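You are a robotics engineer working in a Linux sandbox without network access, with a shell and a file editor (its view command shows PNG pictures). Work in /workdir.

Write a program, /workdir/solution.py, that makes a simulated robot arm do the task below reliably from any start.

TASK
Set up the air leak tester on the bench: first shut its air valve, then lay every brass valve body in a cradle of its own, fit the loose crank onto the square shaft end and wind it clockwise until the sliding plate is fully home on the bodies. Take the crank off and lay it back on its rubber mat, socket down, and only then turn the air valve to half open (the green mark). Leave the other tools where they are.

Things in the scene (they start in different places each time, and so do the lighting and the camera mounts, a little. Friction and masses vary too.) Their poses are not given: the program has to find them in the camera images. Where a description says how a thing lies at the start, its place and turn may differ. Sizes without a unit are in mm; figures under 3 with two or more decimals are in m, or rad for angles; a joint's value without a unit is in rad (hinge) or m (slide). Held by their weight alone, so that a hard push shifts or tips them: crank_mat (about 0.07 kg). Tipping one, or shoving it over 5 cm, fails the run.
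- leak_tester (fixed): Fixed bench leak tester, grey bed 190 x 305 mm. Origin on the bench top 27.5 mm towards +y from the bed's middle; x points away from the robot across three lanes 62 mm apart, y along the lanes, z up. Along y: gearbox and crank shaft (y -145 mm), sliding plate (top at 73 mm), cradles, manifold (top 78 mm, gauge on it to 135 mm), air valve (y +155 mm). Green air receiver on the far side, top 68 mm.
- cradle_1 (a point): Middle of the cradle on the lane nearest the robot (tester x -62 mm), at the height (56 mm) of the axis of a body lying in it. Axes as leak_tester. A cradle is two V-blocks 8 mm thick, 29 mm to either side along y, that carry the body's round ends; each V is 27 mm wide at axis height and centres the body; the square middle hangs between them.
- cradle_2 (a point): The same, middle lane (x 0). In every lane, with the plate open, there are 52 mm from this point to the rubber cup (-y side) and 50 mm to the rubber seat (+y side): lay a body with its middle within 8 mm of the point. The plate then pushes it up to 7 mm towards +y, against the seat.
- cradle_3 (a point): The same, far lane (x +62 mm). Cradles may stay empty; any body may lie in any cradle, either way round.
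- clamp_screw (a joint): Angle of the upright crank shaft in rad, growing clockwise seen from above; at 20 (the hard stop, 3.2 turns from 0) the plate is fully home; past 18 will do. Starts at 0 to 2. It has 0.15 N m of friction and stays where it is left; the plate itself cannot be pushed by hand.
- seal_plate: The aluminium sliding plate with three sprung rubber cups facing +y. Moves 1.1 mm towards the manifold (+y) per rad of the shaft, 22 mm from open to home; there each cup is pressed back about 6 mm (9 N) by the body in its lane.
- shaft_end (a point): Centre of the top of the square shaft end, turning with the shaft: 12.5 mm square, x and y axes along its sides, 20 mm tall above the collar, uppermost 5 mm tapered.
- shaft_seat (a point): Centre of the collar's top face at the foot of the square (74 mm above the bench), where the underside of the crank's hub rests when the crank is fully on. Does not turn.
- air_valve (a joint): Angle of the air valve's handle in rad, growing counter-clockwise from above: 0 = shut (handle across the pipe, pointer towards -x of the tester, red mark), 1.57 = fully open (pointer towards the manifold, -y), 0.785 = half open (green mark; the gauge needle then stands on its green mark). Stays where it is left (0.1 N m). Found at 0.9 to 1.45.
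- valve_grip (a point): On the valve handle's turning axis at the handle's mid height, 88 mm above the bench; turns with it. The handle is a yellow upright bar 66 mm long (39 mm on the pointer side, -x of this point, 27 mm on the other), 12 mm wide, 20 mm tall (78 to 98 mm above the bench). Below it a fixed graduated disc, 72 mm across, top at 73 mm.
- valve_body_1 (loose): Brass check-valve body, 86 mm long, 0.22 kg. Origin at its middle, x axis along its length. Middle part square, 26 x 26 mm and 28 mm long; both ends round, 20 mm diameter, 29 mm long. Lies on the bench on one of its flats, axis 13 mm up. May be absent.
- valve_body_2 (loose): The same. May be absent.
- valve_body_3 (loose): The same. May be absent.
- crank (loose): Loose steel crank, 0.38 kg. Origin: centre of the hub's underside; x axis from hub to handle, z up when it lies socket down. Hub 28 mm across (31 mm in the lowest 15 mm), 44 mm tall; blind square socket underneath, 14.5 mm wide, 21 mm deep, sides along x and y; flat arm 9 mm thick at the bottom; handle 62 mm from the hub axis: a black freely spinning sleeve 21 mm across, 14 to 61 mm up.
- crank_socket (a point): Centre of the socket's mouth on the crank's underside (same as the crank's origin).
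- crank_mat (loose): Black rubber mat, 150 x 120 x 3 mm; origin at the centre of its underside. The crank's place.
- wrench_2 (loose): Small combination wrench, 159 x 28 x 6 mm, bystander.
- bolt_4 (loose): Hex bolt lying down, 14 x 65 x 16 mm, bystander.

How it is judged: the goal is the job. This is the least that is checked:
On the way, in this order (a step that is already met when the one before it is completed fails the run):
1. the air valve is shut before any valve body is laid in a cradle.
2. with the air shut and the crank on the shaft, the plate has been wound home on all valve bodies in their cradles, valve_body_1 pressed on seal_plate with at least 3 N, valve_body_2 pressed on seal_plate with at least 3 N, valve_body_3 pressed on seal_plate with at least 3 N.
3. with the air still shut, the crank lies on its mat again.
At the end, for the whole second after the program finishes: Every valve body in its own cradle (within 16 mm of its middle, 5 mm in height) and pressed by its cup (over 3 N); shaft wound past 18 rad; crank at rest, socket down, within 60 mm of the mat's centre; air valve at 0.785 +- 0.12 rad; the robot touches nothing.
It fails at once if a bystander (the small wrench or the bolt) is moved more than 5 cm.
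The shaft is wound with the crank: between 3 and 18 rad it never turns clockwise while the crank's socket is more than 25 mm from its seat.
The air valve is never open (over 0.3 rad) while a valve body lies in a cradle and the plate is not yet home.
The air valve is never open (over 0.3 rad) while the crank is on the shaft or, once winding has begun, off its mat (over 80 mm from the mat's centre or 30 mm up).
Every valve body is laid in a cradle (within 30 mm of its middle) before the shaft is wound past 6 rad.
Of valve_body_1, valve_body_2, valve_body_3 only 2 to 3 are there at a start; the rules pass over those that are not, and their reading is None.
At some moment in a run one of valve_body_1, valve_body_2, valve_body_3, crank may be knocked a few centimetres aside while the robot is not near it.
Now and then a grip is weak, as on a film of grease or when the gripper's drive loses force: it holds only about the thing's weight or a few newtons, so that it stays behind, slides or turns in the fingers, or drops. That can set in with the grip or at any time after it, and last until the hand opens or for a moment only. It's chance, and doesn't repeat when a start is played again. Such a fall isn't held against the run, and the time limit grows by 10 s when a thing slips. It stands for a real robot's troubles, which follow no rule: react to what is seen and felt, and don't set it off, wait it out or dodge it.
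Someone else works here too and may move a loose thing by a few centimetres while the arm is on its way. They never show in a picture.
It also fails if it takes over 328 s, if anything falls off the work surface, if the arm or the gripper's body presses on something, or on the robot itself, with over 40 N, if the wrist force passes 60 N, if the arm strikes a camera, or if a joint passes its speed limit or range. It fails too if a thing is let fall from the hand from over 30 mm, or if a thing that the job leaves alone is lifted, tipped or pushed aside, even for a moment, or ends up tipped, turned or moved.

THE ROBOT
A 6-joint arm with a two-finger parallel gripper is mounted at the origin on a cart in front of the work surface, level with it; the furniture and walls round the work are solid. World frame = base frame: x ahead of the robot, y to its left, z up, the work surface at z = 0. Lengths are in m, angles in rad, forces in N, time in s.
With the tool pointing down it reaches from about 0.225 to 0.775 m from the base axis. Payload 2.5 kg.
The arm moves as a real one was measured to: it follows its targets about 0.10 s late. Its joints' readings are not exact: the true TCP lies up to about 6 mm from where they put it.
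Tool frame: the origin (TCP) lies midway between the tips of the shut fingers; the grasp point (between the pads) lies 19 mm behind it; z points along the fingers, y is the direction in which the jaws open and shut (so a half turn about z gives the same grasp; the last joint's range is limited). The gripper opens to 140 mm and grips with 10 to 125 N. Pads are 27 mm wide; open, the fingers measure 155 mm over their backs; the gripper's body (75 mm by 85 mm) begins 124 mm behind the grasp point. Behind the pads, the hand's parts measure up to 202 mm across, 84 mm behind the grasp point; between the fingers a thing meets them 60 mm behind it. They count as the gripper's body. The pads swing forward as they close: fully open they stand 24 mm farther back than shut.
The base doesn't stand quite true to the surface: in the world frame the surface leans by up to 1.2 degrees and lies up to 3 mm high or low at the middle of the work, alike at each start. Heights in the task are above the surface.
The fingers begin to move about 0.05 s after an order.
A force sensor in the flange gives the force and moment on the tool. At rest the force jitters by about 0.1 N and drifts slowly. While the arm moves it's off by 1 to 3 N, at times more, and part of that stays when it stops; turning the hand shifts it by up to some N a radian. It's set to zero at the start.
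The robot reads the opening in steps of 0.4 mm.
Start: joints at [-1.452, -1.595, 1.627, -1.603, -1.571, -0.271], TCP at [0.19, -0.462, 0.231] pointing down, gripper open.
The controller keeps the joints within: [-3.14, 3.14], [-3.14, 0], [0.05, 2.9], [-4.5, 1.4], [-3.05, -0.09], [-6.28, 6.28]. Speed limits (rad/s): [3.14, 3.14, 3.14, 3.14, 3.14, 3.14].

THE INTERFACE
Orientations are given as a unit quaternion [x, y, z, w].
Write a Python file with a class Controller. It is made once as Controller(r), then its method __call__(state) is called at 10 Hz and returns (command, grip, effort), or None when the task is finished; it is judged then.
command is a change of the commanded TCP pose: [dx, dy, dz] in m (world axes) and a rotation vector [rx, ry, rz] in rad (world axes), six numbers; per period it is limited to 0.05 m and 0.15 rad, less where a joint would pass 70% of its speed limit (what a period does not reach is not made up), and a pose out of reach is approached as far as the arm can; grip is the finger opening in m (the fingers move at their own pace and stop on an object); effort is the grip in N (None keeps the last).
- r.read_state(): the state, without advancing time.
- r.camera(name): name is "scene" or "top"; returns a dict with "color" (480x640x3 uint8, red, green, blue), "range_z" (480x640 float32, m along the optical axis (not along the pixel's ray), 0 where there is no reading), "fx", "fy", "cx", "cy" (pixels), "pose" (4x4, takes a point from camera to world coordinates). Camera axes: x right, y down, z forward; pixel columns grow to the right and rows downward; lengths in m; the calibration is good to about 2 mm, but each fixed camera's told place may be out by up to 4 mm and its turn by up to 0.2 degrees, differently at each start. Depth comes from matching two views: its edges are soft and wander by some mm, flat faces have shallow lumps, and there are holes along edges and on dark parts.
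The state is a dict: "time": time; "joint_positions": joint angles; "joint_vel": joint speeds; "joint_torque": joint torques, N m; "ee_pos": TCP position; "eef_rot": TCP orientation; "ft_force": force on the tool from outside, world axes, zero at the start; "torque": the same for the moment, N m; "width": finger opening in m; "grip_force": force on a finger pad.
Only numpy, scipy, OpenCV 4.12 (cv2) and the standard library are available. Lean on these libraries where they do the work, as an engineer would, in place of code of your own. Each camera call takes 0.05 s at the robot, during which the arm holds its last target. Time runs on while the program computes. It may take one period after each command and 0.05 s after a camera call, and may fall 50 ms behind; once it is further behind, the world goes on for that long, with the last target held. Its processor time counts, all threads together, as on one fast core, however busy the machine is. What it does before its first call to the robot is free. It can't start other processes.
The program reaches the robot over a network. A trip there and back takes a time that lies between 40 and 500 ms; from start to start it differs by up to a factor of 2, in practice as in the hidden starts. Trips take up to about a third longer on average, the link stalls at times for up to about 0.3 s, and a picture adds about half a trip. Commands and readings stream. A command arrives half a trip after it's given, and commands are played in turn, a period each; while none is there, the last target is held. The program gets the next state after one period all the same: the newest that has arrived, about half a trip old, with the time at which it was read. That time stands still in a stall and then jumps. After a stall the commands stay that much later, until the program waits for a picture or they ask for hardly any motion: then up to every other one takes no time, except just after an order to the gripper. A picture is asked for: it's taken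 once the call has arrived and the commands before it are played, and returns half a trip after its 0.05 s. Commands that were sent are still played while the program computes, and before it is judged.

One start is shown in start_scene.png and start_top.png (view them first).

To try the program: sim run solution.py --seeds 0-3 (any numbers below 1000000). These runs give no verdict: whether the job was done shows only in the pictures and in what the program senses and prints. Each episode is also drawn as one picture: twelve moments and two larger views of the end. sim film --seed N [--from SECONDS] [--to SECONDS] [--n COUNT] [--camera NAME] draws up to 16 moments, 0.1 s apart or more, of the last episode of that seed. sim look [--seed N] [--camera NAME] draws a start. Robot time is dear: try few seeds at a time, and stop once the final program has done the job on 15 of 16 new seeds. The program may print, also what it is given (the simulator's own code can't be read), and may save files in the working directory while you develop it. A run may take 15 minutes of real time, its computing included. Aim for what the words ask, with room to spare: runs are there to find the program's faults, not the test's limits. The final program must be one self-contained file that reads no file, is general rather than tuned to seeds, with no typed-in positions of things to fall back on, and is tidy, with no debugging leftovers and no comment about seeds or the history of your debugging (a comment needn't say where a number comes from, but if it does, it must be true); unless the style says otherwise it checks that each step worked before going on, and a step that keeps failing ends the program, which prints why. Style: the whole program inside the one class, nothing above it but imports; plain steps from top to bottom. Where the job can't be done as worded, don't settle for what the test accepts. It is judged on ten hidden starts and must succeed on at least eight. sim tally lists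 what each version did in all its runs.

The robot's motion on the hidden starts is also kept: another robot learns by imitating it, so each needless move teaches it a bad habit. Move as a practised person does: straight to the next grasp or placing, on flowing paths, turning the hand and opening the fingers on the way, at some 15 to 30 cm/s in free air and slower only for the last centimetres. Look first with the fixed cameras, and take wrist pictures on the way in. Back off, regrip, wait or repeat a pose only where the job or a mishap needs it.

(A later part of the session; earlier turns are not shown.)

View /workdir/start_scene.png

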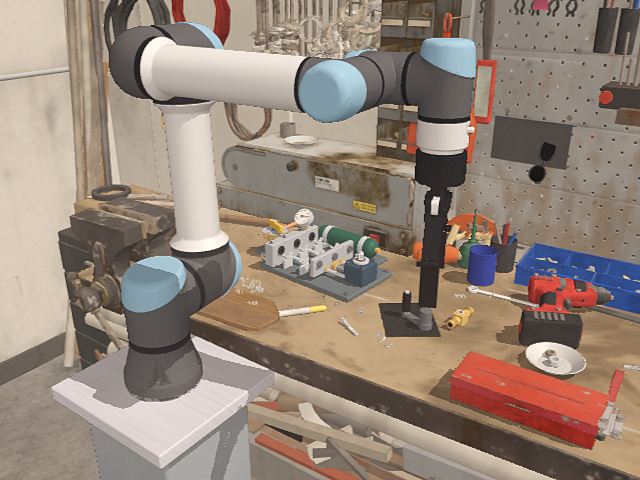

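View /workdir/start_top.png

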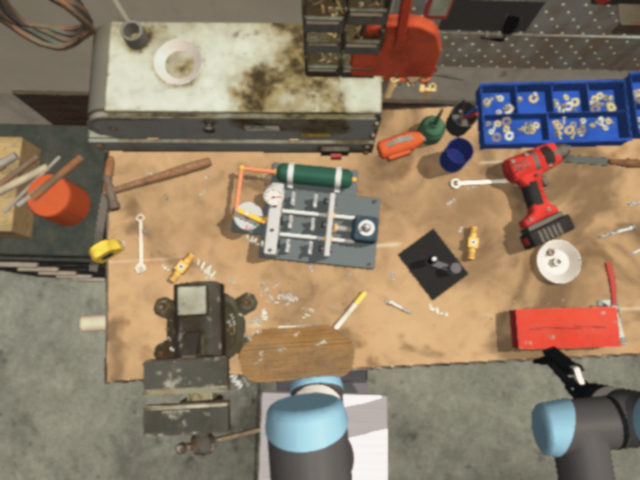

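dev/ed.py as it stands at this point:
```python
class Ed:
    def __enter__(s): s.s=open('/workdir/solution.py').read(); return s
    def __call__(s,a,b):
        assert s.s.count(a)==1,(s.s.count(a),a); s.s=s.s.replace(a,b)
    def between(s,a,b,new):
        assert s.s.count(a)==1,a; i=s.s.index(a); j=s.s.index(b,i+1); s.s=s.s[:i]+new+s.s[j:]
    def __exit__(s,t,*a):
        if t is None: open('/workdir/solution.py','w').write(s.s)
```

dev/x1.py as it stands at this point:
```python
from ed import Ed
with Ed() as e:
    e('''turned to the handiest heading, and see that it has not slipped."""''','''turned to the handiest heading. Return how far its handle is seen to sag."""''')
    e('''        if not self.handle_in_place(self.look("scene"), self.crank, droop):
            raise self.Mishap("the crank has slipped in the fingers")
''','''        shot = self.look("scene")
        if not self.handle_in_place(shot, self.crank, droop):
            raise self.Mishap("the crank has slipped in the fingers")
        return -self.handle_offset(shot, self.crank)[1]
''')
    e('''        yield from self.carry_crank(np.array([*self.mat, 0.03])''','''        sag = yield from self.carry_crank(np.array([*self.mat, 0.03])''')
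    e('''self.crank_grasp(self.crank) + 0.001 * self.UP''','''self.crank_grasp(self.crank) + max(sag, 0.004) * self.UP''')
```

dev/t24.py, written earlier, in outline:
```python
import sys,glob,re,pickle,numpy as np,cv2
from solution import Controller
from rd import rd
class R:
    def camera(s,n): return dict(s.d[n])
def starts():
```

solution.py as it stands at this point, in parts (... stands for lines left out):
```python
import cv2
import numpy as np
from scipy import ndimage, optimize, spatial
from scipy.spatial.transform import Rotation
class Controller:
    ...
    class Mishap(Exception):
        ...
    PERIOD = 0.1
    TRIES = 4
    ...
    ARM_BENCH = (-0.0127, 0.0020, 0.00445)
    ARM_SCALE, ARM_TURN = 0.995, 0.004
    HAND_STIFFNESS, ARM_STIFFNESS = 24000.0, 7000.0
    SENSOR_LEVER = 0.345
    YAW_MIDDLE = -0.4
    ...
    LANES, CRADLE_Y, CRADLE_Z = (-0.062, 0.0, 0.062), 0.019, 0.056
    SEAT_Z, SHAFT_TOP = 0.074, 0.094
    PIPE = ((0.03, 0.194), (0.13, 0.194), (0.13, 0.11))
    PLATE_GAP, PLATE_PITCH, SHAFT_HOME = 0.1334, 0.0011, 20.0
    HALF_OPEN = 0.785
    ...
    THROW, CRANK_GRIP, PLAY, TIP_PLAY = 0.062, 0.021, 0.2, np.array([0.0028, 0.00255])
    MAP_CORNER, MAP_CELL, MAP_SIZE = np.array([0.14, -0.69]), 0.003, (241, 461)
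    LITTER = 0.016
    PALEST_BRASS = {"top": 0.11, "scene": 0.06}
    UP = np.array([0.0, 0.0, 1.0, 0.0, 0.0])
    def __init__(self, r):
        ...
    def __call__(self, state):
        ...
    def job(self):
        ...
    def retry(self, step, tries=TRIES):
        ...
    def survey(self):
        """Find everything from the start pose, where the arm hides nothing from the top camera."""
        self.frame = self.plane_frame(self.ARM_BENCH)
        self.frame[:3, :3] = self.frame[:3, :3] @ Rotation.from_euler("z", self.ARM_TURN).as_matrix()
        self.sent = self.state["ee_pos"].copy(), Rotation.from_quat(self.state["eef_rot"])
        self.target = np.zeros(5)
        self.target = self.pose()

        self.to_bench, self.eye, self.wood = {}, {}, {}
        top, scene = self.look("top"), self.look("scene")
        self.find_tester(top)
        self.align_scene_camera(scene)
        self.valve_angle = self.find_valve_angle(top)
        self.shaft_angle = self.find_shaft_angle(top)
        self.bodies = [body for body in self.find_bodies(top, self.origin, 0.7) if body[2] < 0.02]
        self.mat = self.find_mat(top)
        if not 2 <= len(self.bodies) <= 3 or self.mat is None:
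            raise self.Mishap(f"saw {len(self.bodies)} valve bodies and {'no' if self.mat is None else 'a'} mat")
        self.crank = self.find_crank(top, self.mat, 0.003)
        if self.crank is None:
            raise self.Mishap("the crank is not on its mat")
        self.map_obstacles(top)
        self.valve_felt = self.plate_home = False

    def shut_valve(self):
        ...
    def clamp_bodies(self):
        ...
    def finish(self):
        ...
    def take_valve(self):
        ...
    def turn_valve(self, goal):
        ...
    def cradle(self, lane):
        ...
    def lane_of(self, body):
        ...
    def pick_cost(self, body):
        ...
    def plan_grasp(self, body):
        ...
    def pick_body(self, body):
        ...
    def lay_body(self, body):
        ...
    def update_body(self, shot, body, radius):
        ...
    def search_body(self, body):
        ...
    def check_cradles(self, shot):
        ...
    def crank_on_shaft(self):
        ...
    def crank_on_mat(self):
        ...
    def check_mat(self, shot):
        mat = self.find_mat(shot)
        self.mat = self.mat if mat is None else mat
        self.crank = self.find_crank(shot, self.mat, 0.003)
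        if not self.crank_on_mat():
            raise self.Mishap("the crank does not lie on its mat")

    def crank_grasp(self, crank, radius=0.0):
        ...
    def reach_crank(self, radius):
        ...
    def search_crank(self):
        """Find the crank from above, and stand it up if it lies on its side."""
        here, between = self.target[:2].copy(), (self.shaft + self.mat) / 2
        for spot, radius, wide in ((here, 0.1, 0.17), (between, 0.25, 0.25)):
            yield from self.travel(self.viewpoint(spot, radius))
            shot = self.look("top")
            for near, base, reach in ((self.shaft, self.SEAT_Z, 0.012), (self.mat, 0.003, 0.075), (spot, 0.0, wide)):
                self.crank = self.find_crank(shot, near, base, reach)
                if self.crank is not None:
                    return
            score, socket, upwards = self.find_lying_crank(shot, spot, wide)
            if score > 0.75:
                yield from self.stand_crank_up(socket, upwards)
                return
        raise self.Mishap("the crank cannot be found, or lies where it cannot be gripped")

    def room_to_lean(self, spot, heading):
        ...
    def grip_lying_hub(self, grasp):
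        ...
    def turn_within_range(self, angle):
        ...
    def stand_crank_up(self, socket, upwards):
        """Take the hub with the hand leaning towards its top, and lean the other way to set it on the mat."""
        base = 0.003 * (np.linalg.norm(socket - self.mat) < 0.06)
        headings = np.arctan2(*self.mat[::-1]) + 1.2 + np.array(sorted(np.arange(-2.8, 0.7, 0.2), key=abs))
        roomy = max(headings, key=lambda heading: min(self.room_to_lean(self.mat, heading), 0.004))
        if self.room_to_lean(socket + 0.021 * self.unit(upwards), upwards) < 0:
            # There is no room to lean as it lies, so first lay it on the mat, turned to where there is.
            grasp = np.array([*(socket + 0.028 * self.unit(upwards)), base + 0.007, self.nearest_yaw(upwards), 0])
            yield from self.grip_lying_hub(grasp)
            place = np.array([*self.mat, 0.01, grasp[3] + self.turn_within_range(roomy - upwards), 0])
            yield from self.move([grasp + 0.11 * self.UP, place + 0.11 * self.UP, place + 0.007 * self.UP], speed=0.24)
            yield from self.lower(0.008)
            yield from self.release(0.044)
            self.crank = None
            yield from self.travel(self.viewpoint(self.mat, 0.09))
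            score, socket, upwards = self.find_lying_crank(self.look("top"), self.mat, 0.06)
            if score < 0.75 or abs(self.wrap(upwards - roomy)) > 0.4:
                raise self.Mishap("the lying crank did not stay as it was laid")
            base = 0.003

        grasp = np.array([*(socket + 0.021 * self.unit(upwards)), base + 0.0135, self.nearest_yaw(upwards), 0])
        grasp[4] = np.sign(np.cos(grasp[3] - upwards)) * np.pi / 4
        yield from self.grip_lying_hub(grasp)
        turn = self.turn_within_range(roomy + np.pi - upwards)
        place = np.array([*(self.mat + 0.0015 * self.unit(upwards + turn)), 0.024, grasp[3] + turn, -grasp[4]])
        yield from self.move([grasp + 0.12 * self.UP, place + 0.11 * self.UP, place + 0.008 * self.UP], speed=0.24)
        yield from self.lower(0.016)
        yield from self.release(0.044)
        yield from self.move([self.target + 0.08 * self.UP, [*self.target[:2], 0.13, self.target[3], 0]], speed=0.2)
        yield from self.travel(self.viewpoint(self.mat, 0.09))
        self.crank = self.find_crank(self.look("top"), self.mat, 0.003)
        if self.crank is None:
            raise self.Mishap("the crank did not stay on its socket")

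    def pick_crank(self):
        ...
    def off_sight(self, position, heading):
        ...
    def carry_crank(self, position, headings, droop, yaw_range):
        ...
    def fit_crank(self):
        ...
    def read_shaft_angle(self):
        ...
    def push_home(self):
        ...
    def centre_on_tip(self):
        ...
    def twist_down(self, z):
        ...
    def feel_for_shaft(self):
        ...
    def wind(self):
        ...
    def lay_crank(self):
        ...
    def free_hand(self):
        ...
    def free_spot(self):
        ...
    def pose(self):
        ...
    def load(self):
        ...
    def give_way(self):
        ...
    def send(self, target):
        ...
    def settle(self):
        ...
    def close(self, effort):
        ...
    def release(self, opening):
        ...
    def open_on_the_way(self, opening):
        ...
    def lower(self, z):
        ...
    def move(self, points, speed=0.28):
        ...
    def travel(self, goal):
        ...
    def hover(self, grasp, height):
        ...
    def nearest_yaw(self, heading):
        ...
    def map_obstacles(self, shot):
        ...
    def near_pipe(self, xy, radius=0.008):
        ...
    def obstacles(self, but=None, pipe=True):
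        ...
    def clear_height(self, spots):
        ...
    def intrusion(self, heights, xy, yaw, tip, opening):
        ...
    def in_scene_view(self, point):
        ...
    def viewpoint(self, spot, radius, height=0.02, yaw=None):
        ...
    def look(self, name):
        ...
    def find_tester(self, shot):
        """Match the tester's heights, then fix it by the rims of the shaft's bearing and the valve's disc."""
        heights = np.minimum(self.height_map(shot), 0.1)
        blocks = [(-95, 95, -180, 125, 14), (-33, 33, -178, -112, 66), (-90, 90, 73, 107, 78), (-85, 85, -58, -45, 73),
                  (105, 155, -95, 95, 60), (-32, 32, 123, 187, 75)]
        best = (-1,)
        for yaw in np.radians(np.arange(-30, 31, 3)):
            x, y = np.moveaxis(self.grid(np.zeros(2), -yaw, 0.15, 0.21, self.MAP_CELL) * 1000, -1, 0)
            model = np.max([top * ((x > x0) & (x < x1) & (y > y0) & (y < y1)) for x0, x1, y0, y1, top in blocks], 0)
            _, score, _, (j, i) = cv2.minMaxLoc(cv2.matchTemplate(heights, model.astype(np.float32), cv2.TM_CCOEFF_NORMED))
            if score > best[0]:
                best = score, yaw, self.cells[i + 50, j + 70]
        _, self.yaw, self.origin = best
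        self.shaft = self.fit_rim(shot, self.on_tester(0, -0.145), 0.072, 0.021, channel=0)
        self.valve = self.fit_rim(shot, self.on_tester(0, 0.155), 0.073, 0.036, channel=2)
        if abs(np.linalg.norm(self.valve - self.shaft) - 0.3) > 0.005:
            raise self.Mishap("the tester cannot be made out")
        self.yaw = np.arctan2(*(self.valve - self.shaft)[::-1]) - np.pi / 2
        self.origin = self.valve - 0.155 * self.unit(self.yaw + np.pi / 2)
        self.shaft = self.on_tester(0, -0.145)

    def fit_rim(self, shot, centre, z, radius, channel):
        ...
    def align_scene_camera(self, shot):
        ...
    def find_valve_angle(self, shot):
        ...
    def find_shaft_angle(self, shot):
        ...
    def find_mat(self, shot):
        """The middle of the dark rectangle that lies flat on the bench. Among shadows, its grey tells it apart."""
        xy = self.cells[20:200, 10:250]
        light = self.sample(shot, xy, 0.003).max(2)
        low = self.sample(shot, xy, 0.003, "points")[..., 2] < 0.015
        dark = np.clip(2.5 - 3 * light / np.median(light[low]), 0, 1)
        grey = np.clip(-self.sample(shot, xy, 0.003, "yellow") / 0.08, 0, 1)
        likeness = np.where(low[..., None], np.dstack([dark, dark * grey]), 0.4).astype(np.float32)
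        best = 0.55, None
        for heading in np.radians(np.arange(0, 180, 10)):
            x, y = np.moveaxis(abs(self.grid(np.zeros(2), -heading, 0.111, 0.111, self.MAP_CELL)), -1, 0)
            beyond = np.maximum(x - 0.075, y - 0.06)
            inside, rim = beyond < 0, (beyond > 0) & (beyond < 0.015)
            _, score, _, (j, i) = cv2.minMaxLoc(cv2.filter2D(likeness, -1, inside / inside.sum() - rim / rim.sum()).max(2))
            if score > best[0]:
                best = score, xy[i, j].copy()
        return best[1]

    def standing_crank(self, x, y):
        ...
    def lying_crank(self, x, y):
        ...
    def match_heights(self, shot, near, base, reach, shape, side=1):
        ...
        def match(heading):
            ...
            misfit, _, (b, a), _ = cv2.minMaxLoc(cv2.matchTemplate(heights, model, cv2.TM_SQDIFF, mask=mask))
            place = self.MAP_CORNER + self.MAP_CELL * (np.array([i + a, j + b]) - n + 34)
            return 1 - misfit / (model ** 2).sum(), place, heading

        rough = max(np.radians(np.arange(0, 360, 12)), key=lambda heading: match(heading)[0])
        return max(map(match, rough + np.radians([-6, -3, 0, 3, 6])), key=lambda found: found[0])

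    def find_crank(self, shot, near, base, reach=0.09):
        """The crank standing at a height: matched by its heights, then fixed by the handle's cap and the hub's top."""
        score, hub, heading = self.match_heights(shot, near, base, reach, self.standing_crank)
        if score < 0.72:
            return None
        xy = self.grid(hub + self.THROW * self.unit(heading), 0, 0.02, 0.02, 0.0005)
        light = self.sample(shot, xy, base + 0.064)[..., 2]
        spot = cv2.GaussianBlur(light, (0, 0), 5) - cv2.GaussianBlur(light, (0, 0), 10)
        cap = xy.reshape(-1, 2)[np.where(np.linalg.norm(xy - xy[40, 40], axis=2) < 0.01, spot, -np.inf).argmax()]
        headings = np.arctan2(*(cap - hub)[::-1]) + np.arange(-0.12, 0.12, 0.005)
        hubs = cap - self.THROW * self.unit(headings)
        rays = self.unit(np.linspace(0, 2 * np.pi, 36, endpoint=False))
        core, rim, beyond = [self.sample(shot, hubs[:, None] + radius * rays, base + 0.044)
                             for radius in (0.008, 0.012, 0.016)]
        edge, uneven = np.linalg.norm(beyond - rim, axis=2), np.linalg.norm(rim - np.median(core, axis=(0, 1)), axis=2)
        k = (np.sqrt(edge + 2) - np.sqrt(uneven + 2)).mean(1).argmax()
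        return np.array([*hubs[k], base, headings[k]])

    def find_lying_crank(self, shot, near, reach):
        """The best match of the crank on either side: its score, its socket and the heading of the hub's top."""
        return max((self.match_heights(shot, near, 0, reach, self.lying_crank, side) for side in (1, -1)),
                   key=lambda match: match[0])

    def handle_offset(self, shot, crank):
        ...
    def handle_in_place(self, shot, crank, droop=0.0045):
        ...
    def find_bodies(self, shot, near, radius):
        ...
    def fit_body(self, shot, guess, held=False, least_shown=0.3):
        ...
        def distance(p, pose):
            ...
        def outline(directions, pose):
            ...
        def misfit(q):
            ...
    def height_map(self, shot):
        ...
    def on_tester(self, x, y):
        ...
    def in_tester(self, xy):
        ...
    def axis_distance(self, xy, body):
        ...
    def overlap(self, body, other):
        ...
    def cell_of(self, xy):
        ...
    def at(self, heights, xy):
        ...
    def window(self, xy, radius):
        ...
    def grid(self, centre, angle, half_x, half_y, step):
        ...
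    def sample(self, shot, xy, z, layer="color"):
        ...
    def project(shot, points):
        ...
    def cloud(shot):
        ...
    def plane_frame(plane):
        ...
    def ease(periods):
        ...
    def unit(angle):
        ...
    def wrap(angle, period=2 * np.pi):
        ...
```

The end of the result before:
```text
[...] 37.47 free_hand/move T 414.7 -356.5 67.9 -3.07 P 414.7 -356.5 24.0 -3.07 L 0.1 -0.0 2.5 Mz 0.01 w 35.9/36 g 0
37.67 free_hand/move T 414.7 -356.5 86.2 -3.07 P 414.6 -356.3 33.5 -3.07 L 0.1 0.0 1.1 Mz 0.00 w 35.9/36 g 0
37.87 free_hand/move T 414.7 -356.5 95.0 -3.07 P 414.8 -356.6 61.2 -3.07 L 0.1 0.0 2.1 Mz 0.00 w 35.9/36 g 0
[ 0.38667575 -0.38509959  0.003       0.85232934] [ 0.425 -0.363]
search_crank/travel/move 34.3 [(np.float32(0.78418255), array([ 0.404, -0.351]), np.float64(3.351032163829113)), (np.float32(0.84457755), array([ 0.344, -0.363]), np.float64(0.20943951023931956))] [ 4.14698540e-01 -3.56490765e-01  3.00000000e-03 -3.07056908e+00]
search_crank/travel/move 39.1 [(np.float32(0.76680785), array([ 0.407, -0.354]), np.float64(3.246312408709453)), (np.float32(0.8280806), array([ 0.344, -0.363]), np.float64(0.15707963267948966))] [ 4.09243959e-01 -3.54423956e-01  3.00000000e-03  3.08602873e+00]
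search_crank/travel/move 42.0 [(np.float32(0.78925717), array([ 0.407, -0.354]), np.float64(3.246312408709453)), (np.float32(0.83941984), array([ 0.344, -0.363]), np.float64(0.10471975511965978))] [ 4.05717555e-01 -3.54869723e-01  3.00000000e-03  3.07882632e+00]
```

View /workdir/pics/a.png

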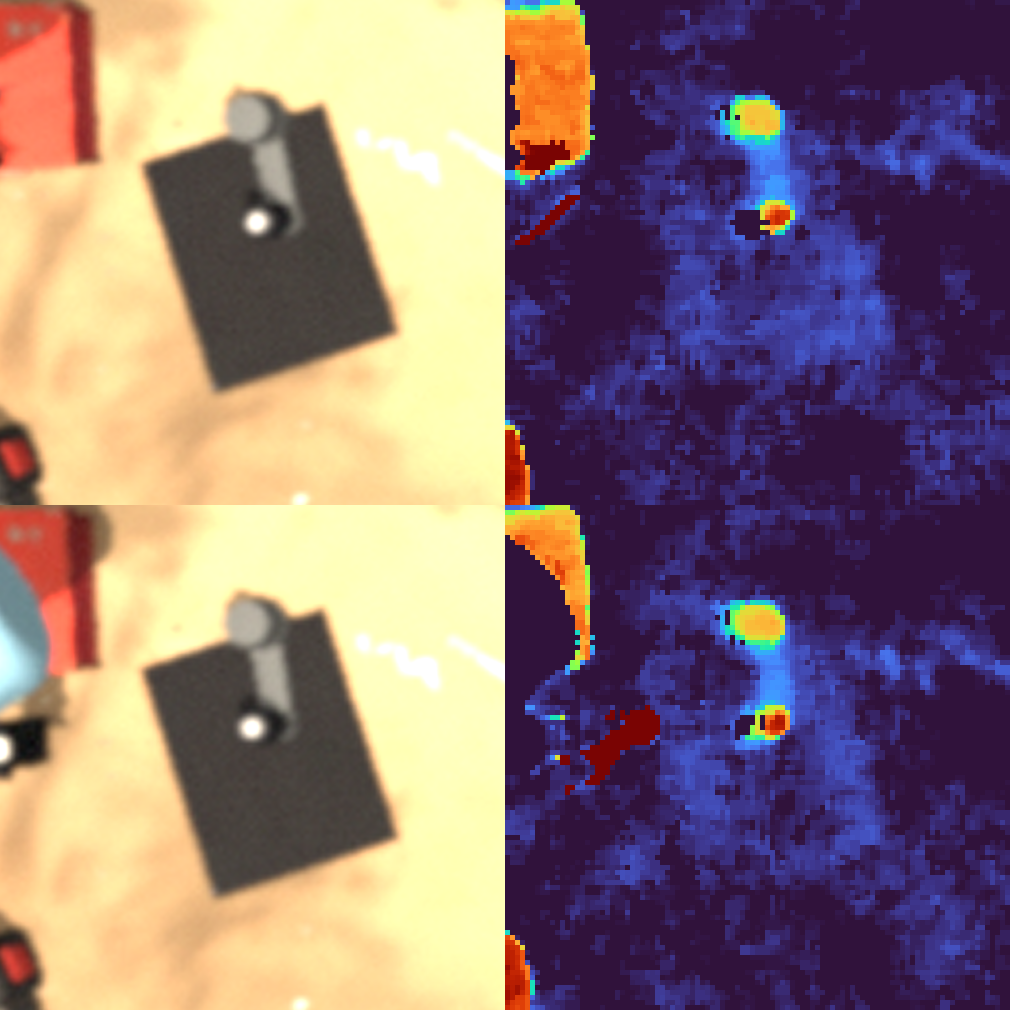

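```bash
cd /workdir; cp solution.py dev/old_sol.py; cd dev; cat > x1.py <<'EOF'
from ed import Ed
with Ed() as e:
    e.between("        xy = self.grid(hub + self.THROW * self.unit(heading), 0, 0.02","        headings = np.arctan2(*(cap - hub)",'''        # By their heights alone the two ends are easily mistaken for each other.
        ends = [hub, hub + self.THROW * self.unit(heading)]
        caps = [self.find_cap(shot, end, base + 0.064) for end in ends]
        k = int(caps[1][0] > caps[0][0])
        cap, hub = caps[k][1], ends[1 - k]
        base = base or self.floor(hub)
''')
    e('''    def find_lying_crank(self''','''    def find_cap(self, shot, near, z):
        """The contrast and the place of the likeliest small bright spot on black."""
        xy = self.grid(near, 0, 0.02, 0.02, 0.0005)
        light = self.sample(shot, xy, z)[..., 2]
        spot = cv2.GaussianBlur(light, (0, 0), 5) - cv2.GaussianBlur(light, (0, 0), 10)
        spot[np.linalg.norm(xy - near, axis=2) > 0.01] = -np.inf
        return spot.max(), xy.reshape(-1, 2)[spot.argmax()]

    def find_lying_crank(self''')
    e('''    def find_crank(self, shot, near, base, reach=0.09):
        """The crank standing at a height: matched by its heights, then fixed by the handle's cap and the hub's top."""''',
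      '''    def find_crank(self, shot, near, reach=0.1, base=0.0):
        """The crank on its socket: matched by its heights, then fixed by the handle's cap and the hub's top."""''')
    e('''self.find_crank(top, self.mat, 0.003)''','''self.find_crank(top, self.mat)''')
    e('''        self.mat = self.find_mat(top)
''','''        self.mat = None
        self.find_mat(top)
''')
    e('''        mat = self.find_mat(shot)
        self.mat = self.mat if mat is None else mat
        self.crank = self.find_crank(shot, self.mat, 0.003)
''','''        self.find_mat(shot)
        self.crank = self.find_crank(shot, self.mat)
''')
    e('''self.look("top"), self.mat, 0.003)''','''self.look("top"), self.mat)''')
    e('''            for near, base, reach in ((self.shaft, self.SEAT_Z, 0.012), (self.mat, 0.003, 0.075), (spot, 0.0, wide)):
                self.crank = self.find_crank(shot, near, base, reach)
''','''            for area in ((self.shaft, 0.012, self.SEAT_Z), (self.mat, 0.1), (spot, wide)):
                self.crank = self.find_crank(shot, *area)
''')
    e('''"""The middle of the dark rectangle that lies flat on the bench. Among shadows, its grey tells it apart."""''',
      '''"""Note where a dark rectangle lies flat on the bench, if one shows. Among shadows, its grey tells it apart."""''')
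    e("best = 0.55, None","best = 0.55")
    e('''            if score > best[0]:
                best = score, xy[i, j].copy()
        return best[1]
''','''            if score > best:
                best, self.mat, self.mat_heading = score, xy[i, j].copy(), heading

    def floor(self, xy):
        """The height at which the crank's hub rests at a spot: on the mat or beside it."""
        x, y = abs(self.unit(self.mat_heading + np.array([0, np.pi / 2])) @ (xy - self.mat))
        return 0.003 * (x < 0.085 and y < 0.07)
''')
    e('''        base = 0.003 * (np.linalg.norm(socket - self.mat) < 0.06)
''','')
    e('''            grasp = np.array([*(socket + 0.028 * self.unit(upwards)), base + 0.007, self.nearest_yaw(upwards), 0])
''','''            hub = socket + 0.028 * self.unit(upwards)
            grasp = np.array([*hub, self.floor(hub) + 0.007, self.nearest_yaw(upwards), 0])
''')
    e('''            base = 0.003

        grasp = np.array([*(socket + 0.021 * self.unit(upwards)), base + 0.0135, self.nearest_yaw(upwards), 0])
''','''
        hub = socket + 0.021 * self.unit(upwards)
        grasp = np.array([*hub, self.floor(hub) + 0.0135, self.nearest_yaw(upwards), 0])
''')
EOF
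python3 x1.py; cd ..; grep -n "find_crank\|find_mat" solution.py; cat > dev/t33.py <<'EOF'
from t24 import *
import old_sol,t20
class C(Controller):
    def find_cap(s,*a): r=super().find_cap(*a); s.caps.append(round(float(r[0]))); return r
for k,d,st in starts():
    r=R();r.d=d;o=old_sol.Controller(r);o.state=st;o.survey();c=C(r);c.caps=[];c.state=st;c.survey()
    print(k,c.caps,((c.crank-o.crank)*1000).round(0),end='; ')
print()
t20.Controller=C;C.caps=[]
for k in(505,20,406,309,23):
  c,P,d=t20.load(k)
  for p in P[2:]:
    if p[1]=='top' and ('crank' in p[0] or 'valve' in p[0]):
        s=t20.shot(c,p);c.caps=[];print(k,p[0],c.find_crank(s,c.mat,.075),c.find_crank(s,c.shaft,.012,c.SEAT_Z),c.caps)
EOF
python3 dev/t33.py
```

```text
97:        self.find_mat(top)
100:        self.crank = self.find_crank(top, self.mat)
330:        self.find_mat(shot)
331:        self.crank = self.find_crank(shot, self.mat)
356:                self.crank = self.find_crank(shot, *area)
418:        self.crank = self.find_crank(self.look("top"), self.mat)
940:    def find_mat(self, shot):
993:    def find_crank(self, shot, near, reach=0.1, base=0.0):
0 [10, 54] [ 1. -0.  0. 14.]; 1 [12, 49] [-0. -1.  0. -0.]; 2 [12, 55] [ 0. -0.  0. 14.]; 3 [11, 56] [-0. -0.  0. -8.]; 4 [14, 62] [ 0. -1.  0. -7.]; 5 [11, 64] [-0. -0.  0. 17.]; 6 [9, 55] [ 0. -1.  0.  4.]; 7 [10, 52] [  0.   0.   0. -18.]; 8 [11, 57] [-1. -1.  0. 12.]; 9 [12, 60] [ 0. -0.  0.  8.]; 10 [13, 58] [ 1. -1.  0.  4.]; 11 [13, 52] [ 0. -1.  0. -4.]; 12 [15, 62] [ 1. -1.  0. -5.]; 13 [23, 58] [-0. -0.  0. 15.]; 14 [10, 60] [  0.   0.   0. -22.]; 15 [14, 60] [-0. -0.  0. -3.]; 16 [12, 63] [ -1.  -0.   0. -12.]; 17 [8, 44] [-0.  0.  0. 16.]; 18 [11, 53] [ 0. -1.  0. -5.]; 19 [12, 61] [ -1.  -0.   0. -19.]; 300 [14, 53] [ 0. -1.  0. -6.]; 301 [13, 48] [ 0. -0.  0.  8.]; 302 [13, 65] [-0. -0.  0. 16.]; 303 [13, 59] [ 0. -1.  0.  0.]; 304 [8, 48] [-0. -1.  0. -9.]; 305 [13, 58] [-0. -1.  0.  5.]; 306 [8, 55] [ 1. -1.  0. -9.]; 307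 [9, 40] [  0.   0.   0. -16.]; 308 [12, 51] [ 1. -1.  0. -6.]; 309 [19, 56] [ 0. -0.  0.  4.]; 310 [10, 46] [-0. -1.  0. 13.]; 311 [10, 47] [-0. -0.  0.  2.]; 312 [12, 59] [  1.  -0.   0. -16.]; 313 [13, 60] [-0. -0.  0. 17.]; 314 [11, 54] [ 0. -0.  0.  2.]; 315 [12, 51] [  1.  -1.   0. -10.]; 316 [12, 57] [-0. -0.  0.  8.]; 317 [12, 60] [-0. -0.  0. -8.]; 318 [11, 55] [ 0. -1.  0. -2.]; 319 [12, 54] [ 1. -0.  0. -6.]; 320 [12, 52] [-1. -1.  0. 21.]; 321 [20, 57] [  1.   0.   0. -18.]; 322 [12, 49] [ -0.  -0.   0. -10.]; 323 [12, 59] [-0. -0.  0. -8.]; 20 [8, 50] [-0. -0.  0. -5.]; 21 [13, 48] [ 0. -1.  0.  2.]; 22 [14, 58] [ 1. -1.  0. -9.]; 23 [12, 49] [  0.   0.   0. -18.]; 100 [11, 44] [  0.   0.   0. -16.]; 101 [11, 67] [  0.  -0.   0. -14.]; 102 [10, 51] [ 1. -0.  0. -7.]; 103 [12, 63] [-1.  0.  0. 24.]; 203 [11, 27] [ 0. -1.  0. -2.]; 
505 search_crank/travel/move [ 0.345 -0.366  0.003  0.199] None [53, 8]
505 search_crank/travel/move [ 0.345 -0.366  0.003  0.152] None [53, 9]
505 search_crank/travel/move [ 0.345 -0.365  0.003  0.145] None [53, 9]
20 search_crank/travel/move [ 0.417 -0.282  0.003  3.004] None [8, 46]
20 search_crank/travel/move None [ 0.543 -0.063  0.074 -2.549] [4, 22]
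20 take_valve/settle [ 0.414 -0.282  0.003 -2.563] None [7, 46]
406 pick_crank/travel/move None None []
406 search_crank/travel/move None None []
406 search_crank/travel/move None None []
406 stand_crank_up/travel/move None None []
406 stand_crank_up/travel/move [ 0.388 -0.326  0.003 -1.098] None [9, 42]
406 take_valve/settle [ 0.387 -0.325  0.003 -1.29 ] None [11, 41]
309 search_crank/travel/move None None []
309 stand_crank_up/travel/move [ 0.347 -0.274  0.003 -1.111] None [7, 25]
309 search_crank/travel/move [ 0.344 -0.275  0.003 -1.632] None [7, 24]
309 take_valve/settle [ 0.346 -0.274  0.003 -2.789] None [14, 59]
23 pick_crank/travel/move [ 0.449 -0.369  0.003  0.824] None [50, 6]
23 take_valve/settle [ 0.505 -0.288  0.003  1.747] None [11, 48]
```

```bash
cd /workdir/dev; cat > x1.py <<'EOF'
from ed import Ed
with Ed() as e:
    e("def find_crank(self, shot, near, reach=0.1, base=0.0):","def find_crank(self, shot, near, reach=0.1, base=0.003):")
    e("        base = base or self.floor(hub)\n","        base = base if base == self.SEAT_Z else self.floor(hub)\n")
EOF
python3 x1.py; cd ..; python3 dev/t33.py | tail -19 | head -8; sim run solution.py --seeds 505; sed -n 318,470p solution.py
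```

```text
0 [10, 54] [0. 0. 0. 0.]; 1 [12, 49] [0. 0. 0. 0.]; 2 [12, 55] [0. 0. 0. 0.]; 3 [10, 56] [0. 0. 0. 0.]; 4 [14, 62] [0. 0. 0. 0.]; 5 [11, 64] [0. 0. 0. 0.]; 6 [9, 55] [0. 0. 0. 0.]; 7 [10, 52] [0. 0. 0. 0.]; 8 [11, 57] [0. 0. 0. 0.]; 9 [12, 60] [0. 0. 0. 0.]; 10 [13, 58] [0. 0. 0. 0.]; 11 [13, 52] [0. 0. 0. 0.]; 12 [14, 62] [0. 0. 0. 0.]; 13 [26, 58] [0. 0. 0. 0.]; 14 [10, 60] [0. 0. 0. 0.]; 15 [14, 60] [0. 0. 0. 0.]; 16 [12, 63] [0. 0. 0. 0.]; 17 [8, 44] [0. 0. 0. 0.]; 18 [11, 53] [0. 0. 0. 0.]; 19 [12, 61] [0. 0. 0. 0.]; 300 [14, 53] [0. 0. 0. 0.]; 301 [13, 48] [0. 0. 0. 0.]; 302 [13, 65] [0. 0. 0. 0.]; 303 [13, 59] [0. 0. 0. 0.]; 304 [8, 48] [0. 0. 0. 0.]; 305 [12, 58] [0. 0. 0. 0.]; 306 [8, 55] [0. 0. 0. 0.]; 307 [8, 40] [0. 0. 0. 0.]; 308 [11, 51] [0. 0. 0. 0.]; 309 [20, 56] [0. 0. 0. 0.]; 310 [10, 46] [0. 0. 0. 0.]; 311 [10, 47] [0. 0. 0. 0.]; 312 [11, 59] [0. 0. 0. 0.]; 313 [12, 60] [0. 0. 0. 0.]; 314 [11, 54] [0. 0. 0. 0.]; 315 [12, 51] [0. 0. 0. 0.]; 316 [12, 57] [0. 0. 0. 0.]; 317 [12, 60] [0. 0. 0. 0.]; 318 [11, 56] [0. 0. 0. 0.]; 319 [12, 54] [0. 0. 0. 0.]; 320 [12, 52] [0. 0. 0. 0.]; 321 [24, 57] [0. 0. 0. 0.]; 322 [12, 49] [0. 0. 0. 0.]; 323 [12, 59] [0. 0. 0. 0.]; 20 [8, 50] [0. 0. 0. 0.]; 21 [13, 48] [0. 0. 0. 0.]; 22 [13, 58] [0. 0. 0. 0.]; 23 [12, 49] [0. 0. 0. 0.]; 100 [11, 44] [0. 0. 0. 0.]; 101 [11, 67] [0. 0. 0. 0.]; 102 [10, 51] [0. 0. 0. 0.]; 103 [12, 63] [0. 0. 0. 0.]; 203 [11, 27] [0. 0. 0. 0.]; 
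505 search_crank/travel/move [ 0.345 -0.365  0.003  0.21 ] None [53, 7]
505 search_crank/travel/move [ 0.345 -0.365  0.003  0.161] None [53, 9]
505 search_crank/travel/move [ 0.345 -0.365  0.003  0.161] None [53, 9]
20 search_crank/travel/move [ 0.417 -0.282  0.003  2.988] None [8, 46]
20 search_crank/travel/move None [ 0.543 -0.063  0.074 -2.549] [4, 22]
20 take_valve/settle [ 0.414 -0.282  0.003 -2.579] None [7, 46]
406 pick_crank/travel/move None None []
seed 505: ran (79.74 s, 0.89 s of it while the program computed)
  peaks (forces smoothed over 0.04 s; joint_speed as a share of its limit): {'wrist_N': 23.54, 'joint_speed': 0.38}; upsets: ['crank knocked at 23.6 s']
  printed:
    63.6 s: the crank has slipped in the fingers
    Done: bodies clamped, crank on its mat, air half open.
seed 505 drawn, picture: /workdir/pics/film_120_505.png
1 run
                if self.lane_of(body) is None:
                    raise self.Mishap("a valve body is out of its cradle")

    # ---------------------------------------------------------------- the crank

    def crank_on_shaft(self):
        return self.crank is not None and abs(self.crank[2] - self.SEAT_Z) < 0.004

    def crank_on_mat(self):
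        return self.crank is not None and np.linalg.norm(self.crank[:2] - self.mat) < 0.05

    def check_mat(self, shot):
        self.find_mat(shot)
        self.crank = self.find_crank(shot, self.mat)
        if not self.crank_on_mat():
            raise self.Mishap("the crank does not lie on its mat")

    def crank_grasp(self, crank, radius=0.0):
        """The hand pose with the jaws astride the crank's arm, at the given distance from the hub."""
        spot = crank[:2] + radius * self.unit(crank[3])
        return np.array([*spot, crank[2] + self.CRANK_GRIP, self.nearest_yaw(crank[3]), 0])

    def reach_crank(self, radius):
        """Go to the hub or the handle: along the arm if the fingers are astride it, else from above."""
        goal = self.crank_grasp(self.crank, radius)
        off = goal - self.target
        if abs(off[2]) < 0.005 and abs(off[:2] @ self.unit(goal[3] + np.pi / 2)) < 0.008 and abs(off[3]) < 0.2:
            yield from self.move([goal], speed=0.2)
        else:
            yield from self.travel(goal)

    def search_crank(self):
        """Find the crank from above, and stand it up if it lies on its side."""
        here, between = self.target[:2].copy(), (self.shaft + self.mat) / 2
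        for spot, radius, wide in ((here, 0.1, 0.17), (between, 0.25, 0.25)):
            yield from self.travel(self.viewpoint(spot, radius))
            shot = self.look("top")
            for area in ((self.shaft, 0.012, self.SEAT_Z), (self.mat, 0.1), (spot, wide)):
                self.crank = self.find_crank(shot, *area)
                if self.crank is not None:
                    return
            score, socket, upwards = self.find_lying_crank(shot, spot, wide)
            if score > 0.75:
                yield from self.stand_crank_up(socket, upwards)
                return
        raise self.Mishap("the crank cannot be found, or lies where it cannot be gripped")

    def room_to_lean(self, spot, heading):
        """How far a hand that leans this way from a spot stays clear of the surroundings and within the arm's reach."""
        out, aside = np.mgrid[0.04:0.3:0.005, -0.15:0.151:0.005]
        spots = spot + out[..., None] * self.unit(heading) + aside[..., None] * self.unit(heading + np.pi / 2)
        gaps = out - np.where(out < 0.11, 0.02, 0.055) - self.at(self.ground, spots)
        under_hand = abs(aside) < np.interp(out, [0.04, 0.07, 0.18, 0.2], [0.04, 0.08, 0.08, 0.15])
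        wrist = np.linalg.norm(spot + 0.243 * self.unit(heading))
        return min(gaps[under_hand].min(), wrist - 0.4, 0.78 - wrist)

    def grip_lying_hub(self, grasp):
        self.open_on_the_way(0.044)
        yield from self.travel(self.hover(grasp, 0.06))
        yield from self.move([grasp], speed=0.08)
        yield from self.close(50)
        if not 0.022 < self.state["width"] < 0.032:
            raise self.Mishap("the fingers missed the hub of the lying crank")
        self.held = self.crank = np.array([*self.mat, 0.003, 0])
        self.hang = self.CRANK_GRIP

    def turn_within_range(self, angle):
        turn = self.wrap(angle)
        return turn - 2 * np.pi * np.sign(turn) * (abs(self.target[3] + turn - self.YAW_MIDDLE) > 5.2)

    def stand_crank_up(self, socket, upwards):
        """Take the hub with the hand leaning towards its top, and lean the other way to set it on the mat."""
        headings = np.arctan2(*self.mat[::-1]) + 1.2 + np.array(sorted(np.arange(-2.8, 0.7, 0.2), key=abs))
        roomy = max(headings, key=lambda heading: min(self.room_to_lean(self.mat, heading), 0.004))
        if self.room_to_lean(socket + 0.021 * self.unit(upwards), upwards) < 0:
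            # There is no room to lean as it lies, so first lay it on the mat, turned to where there is.
            hub = socket + 0.028 * self.unit(upwards)
            grasp = np.array([*hub, self.floor(hub) + 0.007, self.nearest_yaw(upwards), 0])
            yield from self.grip_lying_hub(grasp)
            place = np.array([*self.mat, 0.01, grasp[3] + self.turn_within_range(roomy - upwards), 0])
            yield from self.move([grasp + 0.11 * self.UP, place + 0.11 * self.UP, place + 0.007 * self.UP], speed=0.24)
            yield from self.lower(0.008)
            yield from self.release(0.044)
            self.crank = None
            yield from self.travel(self.viewpoint(self.mat, 0.09))
            score, socket, upwards = self.find_lying_crank(self.look("top"), self.mat, 0.06)
            if score < 0.75 or abs(self.wrap(upwards - roomy)) > 0.4:
                raise self.Mishap("the lying crank did not stay as it was laid")

        hub = socket + 0.021 * self.unit(upwards)
        grasp = np.array([*hub, self.floor(hub) + 0.0135, self.nearest_yaw(upwards), 0])
        grasp[4] = np.sign(np.cos(grasp[3] - upwards)) * np.pi / 4
        yield from self.grip_lying_hub(grasp)
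        turn = self.turn_within_range(roomy + np.pi - upwards)
        place = np.array([*(self.mat + 0.0015 * self.unit(upwards + turn)), 0.024, grasp[3] + turn, -grasp[4]])
        yield from self.move([grasp + 0.12 * self.UP, place + 0.11 * self.UP, place + 0.008 * self.UP], speed=0.24)
        yield from self.lower(0.016)
        yield from self.release(0.044)
        yield from self.move([self.target + 0.08 * self.UP, [*self.target[:2], 0.13, self.target[3], 0]], speed=0.2)
        yield from self.travel(self.viewpoint(self.mat, 0.09))
        self.crank = self.find_crank(self.look("top"), self.mat)
        if self.crank is None:
            raise self.Mishap("the crank did not stay on its socket")

    def pick_crank(self):
        self.open_on_the_way(0.05)
        if not self.crank_on_shaft():
            yield from self.travel(self.hover(self.crank_grasp(self.crank), 0.1))
            shot = self.look("scene")
            if not self.plate_home:
                yield from self.check_cradles(shot)
            if not self.handle_in_place(shot, self.crank):
                yield from self.search_crank()
        yield from self.reach_crank(0.0)
        on_shaft = self.crank_on_shaft()
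        if on_shaft:
            yield from self.settle()
        yield from self.close(40)
        if not 0.022 < self.state["width"] < 0.032:
            self.crank = None
            raise self.Mishap("the fingers missed the crank's hub")
        self.held, self.hang = self.crank, self.CRANK_GRIP
        self.crank[3] = self.target[3] + np.pi * np.rint((self.crank[3] - self.target[3]) / np.pi)
        if on_shaft:
            for rise in 0.024 * self.ease(9):
                yield from self.send([*self.give_way(), self.SEAT_Z + self.CRANK_GRIP + rise, *self.target[3:]])

    def off_sight(self, position, heading):
        """The angle from the scene camera's line of sight. Near zero, the hand hides the crank's handle."""
        return self.wrap(heading - np.arctan2(*(position[:2] - self.eye["scene"][:2])[::-1]))

    def carry_crank(self, position, headings, droop, yaw_range):
        """Carry the crank to a place, turned to the handiest heading. Return how far its handle is seen to sag."""
        turns = self.wrap(headings[abs(self.off_sight(position, headings)) > 1.1] - self.crank[3])
        turn = turns[np.argmin(abs(turns) + 10 * (abs(self.target[3] + turns - self.YAW_MIDDLE) > yaw_range))]
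        yield from self.travel([*position[:2], position[2] + self.CRANK_GRIP, self.target[3] + turn, 0])
        self.crank[:] = *position, self.crank[3] + turn
        yield from self.settle()
        shot = self.look("scene")
        if not self.handle_in_place(shot, self.crank, droop):
            raise self.Mishap("the crank has slipped in the fingers")
        return -self.handle_offset(shot, self.crank)[1]

    def fit_crank(self):
        headings = self.yaw - self.shaft_angle + np.arange(4) * np.pi / 2
        yield from self.carry_crank(np.array([*self.shaft, self.SHAFT_TOP + 0.025]), headings, droop=0.0045, yaw_range=3.5)
        yaw = self.target[3]
        yield from self.push_home()
        self.crank[:] = *self.target[:2], self.SEAT_Z, self.crank[3] + self.target[3] - yaw
        self.read_shaft_angle()
        shot = self.look("scene")
        if not self.handle_in_place(shot, self.crank, droop=0.007):
            raise self.Mishap("the crank has not gone down on the shaft")
```

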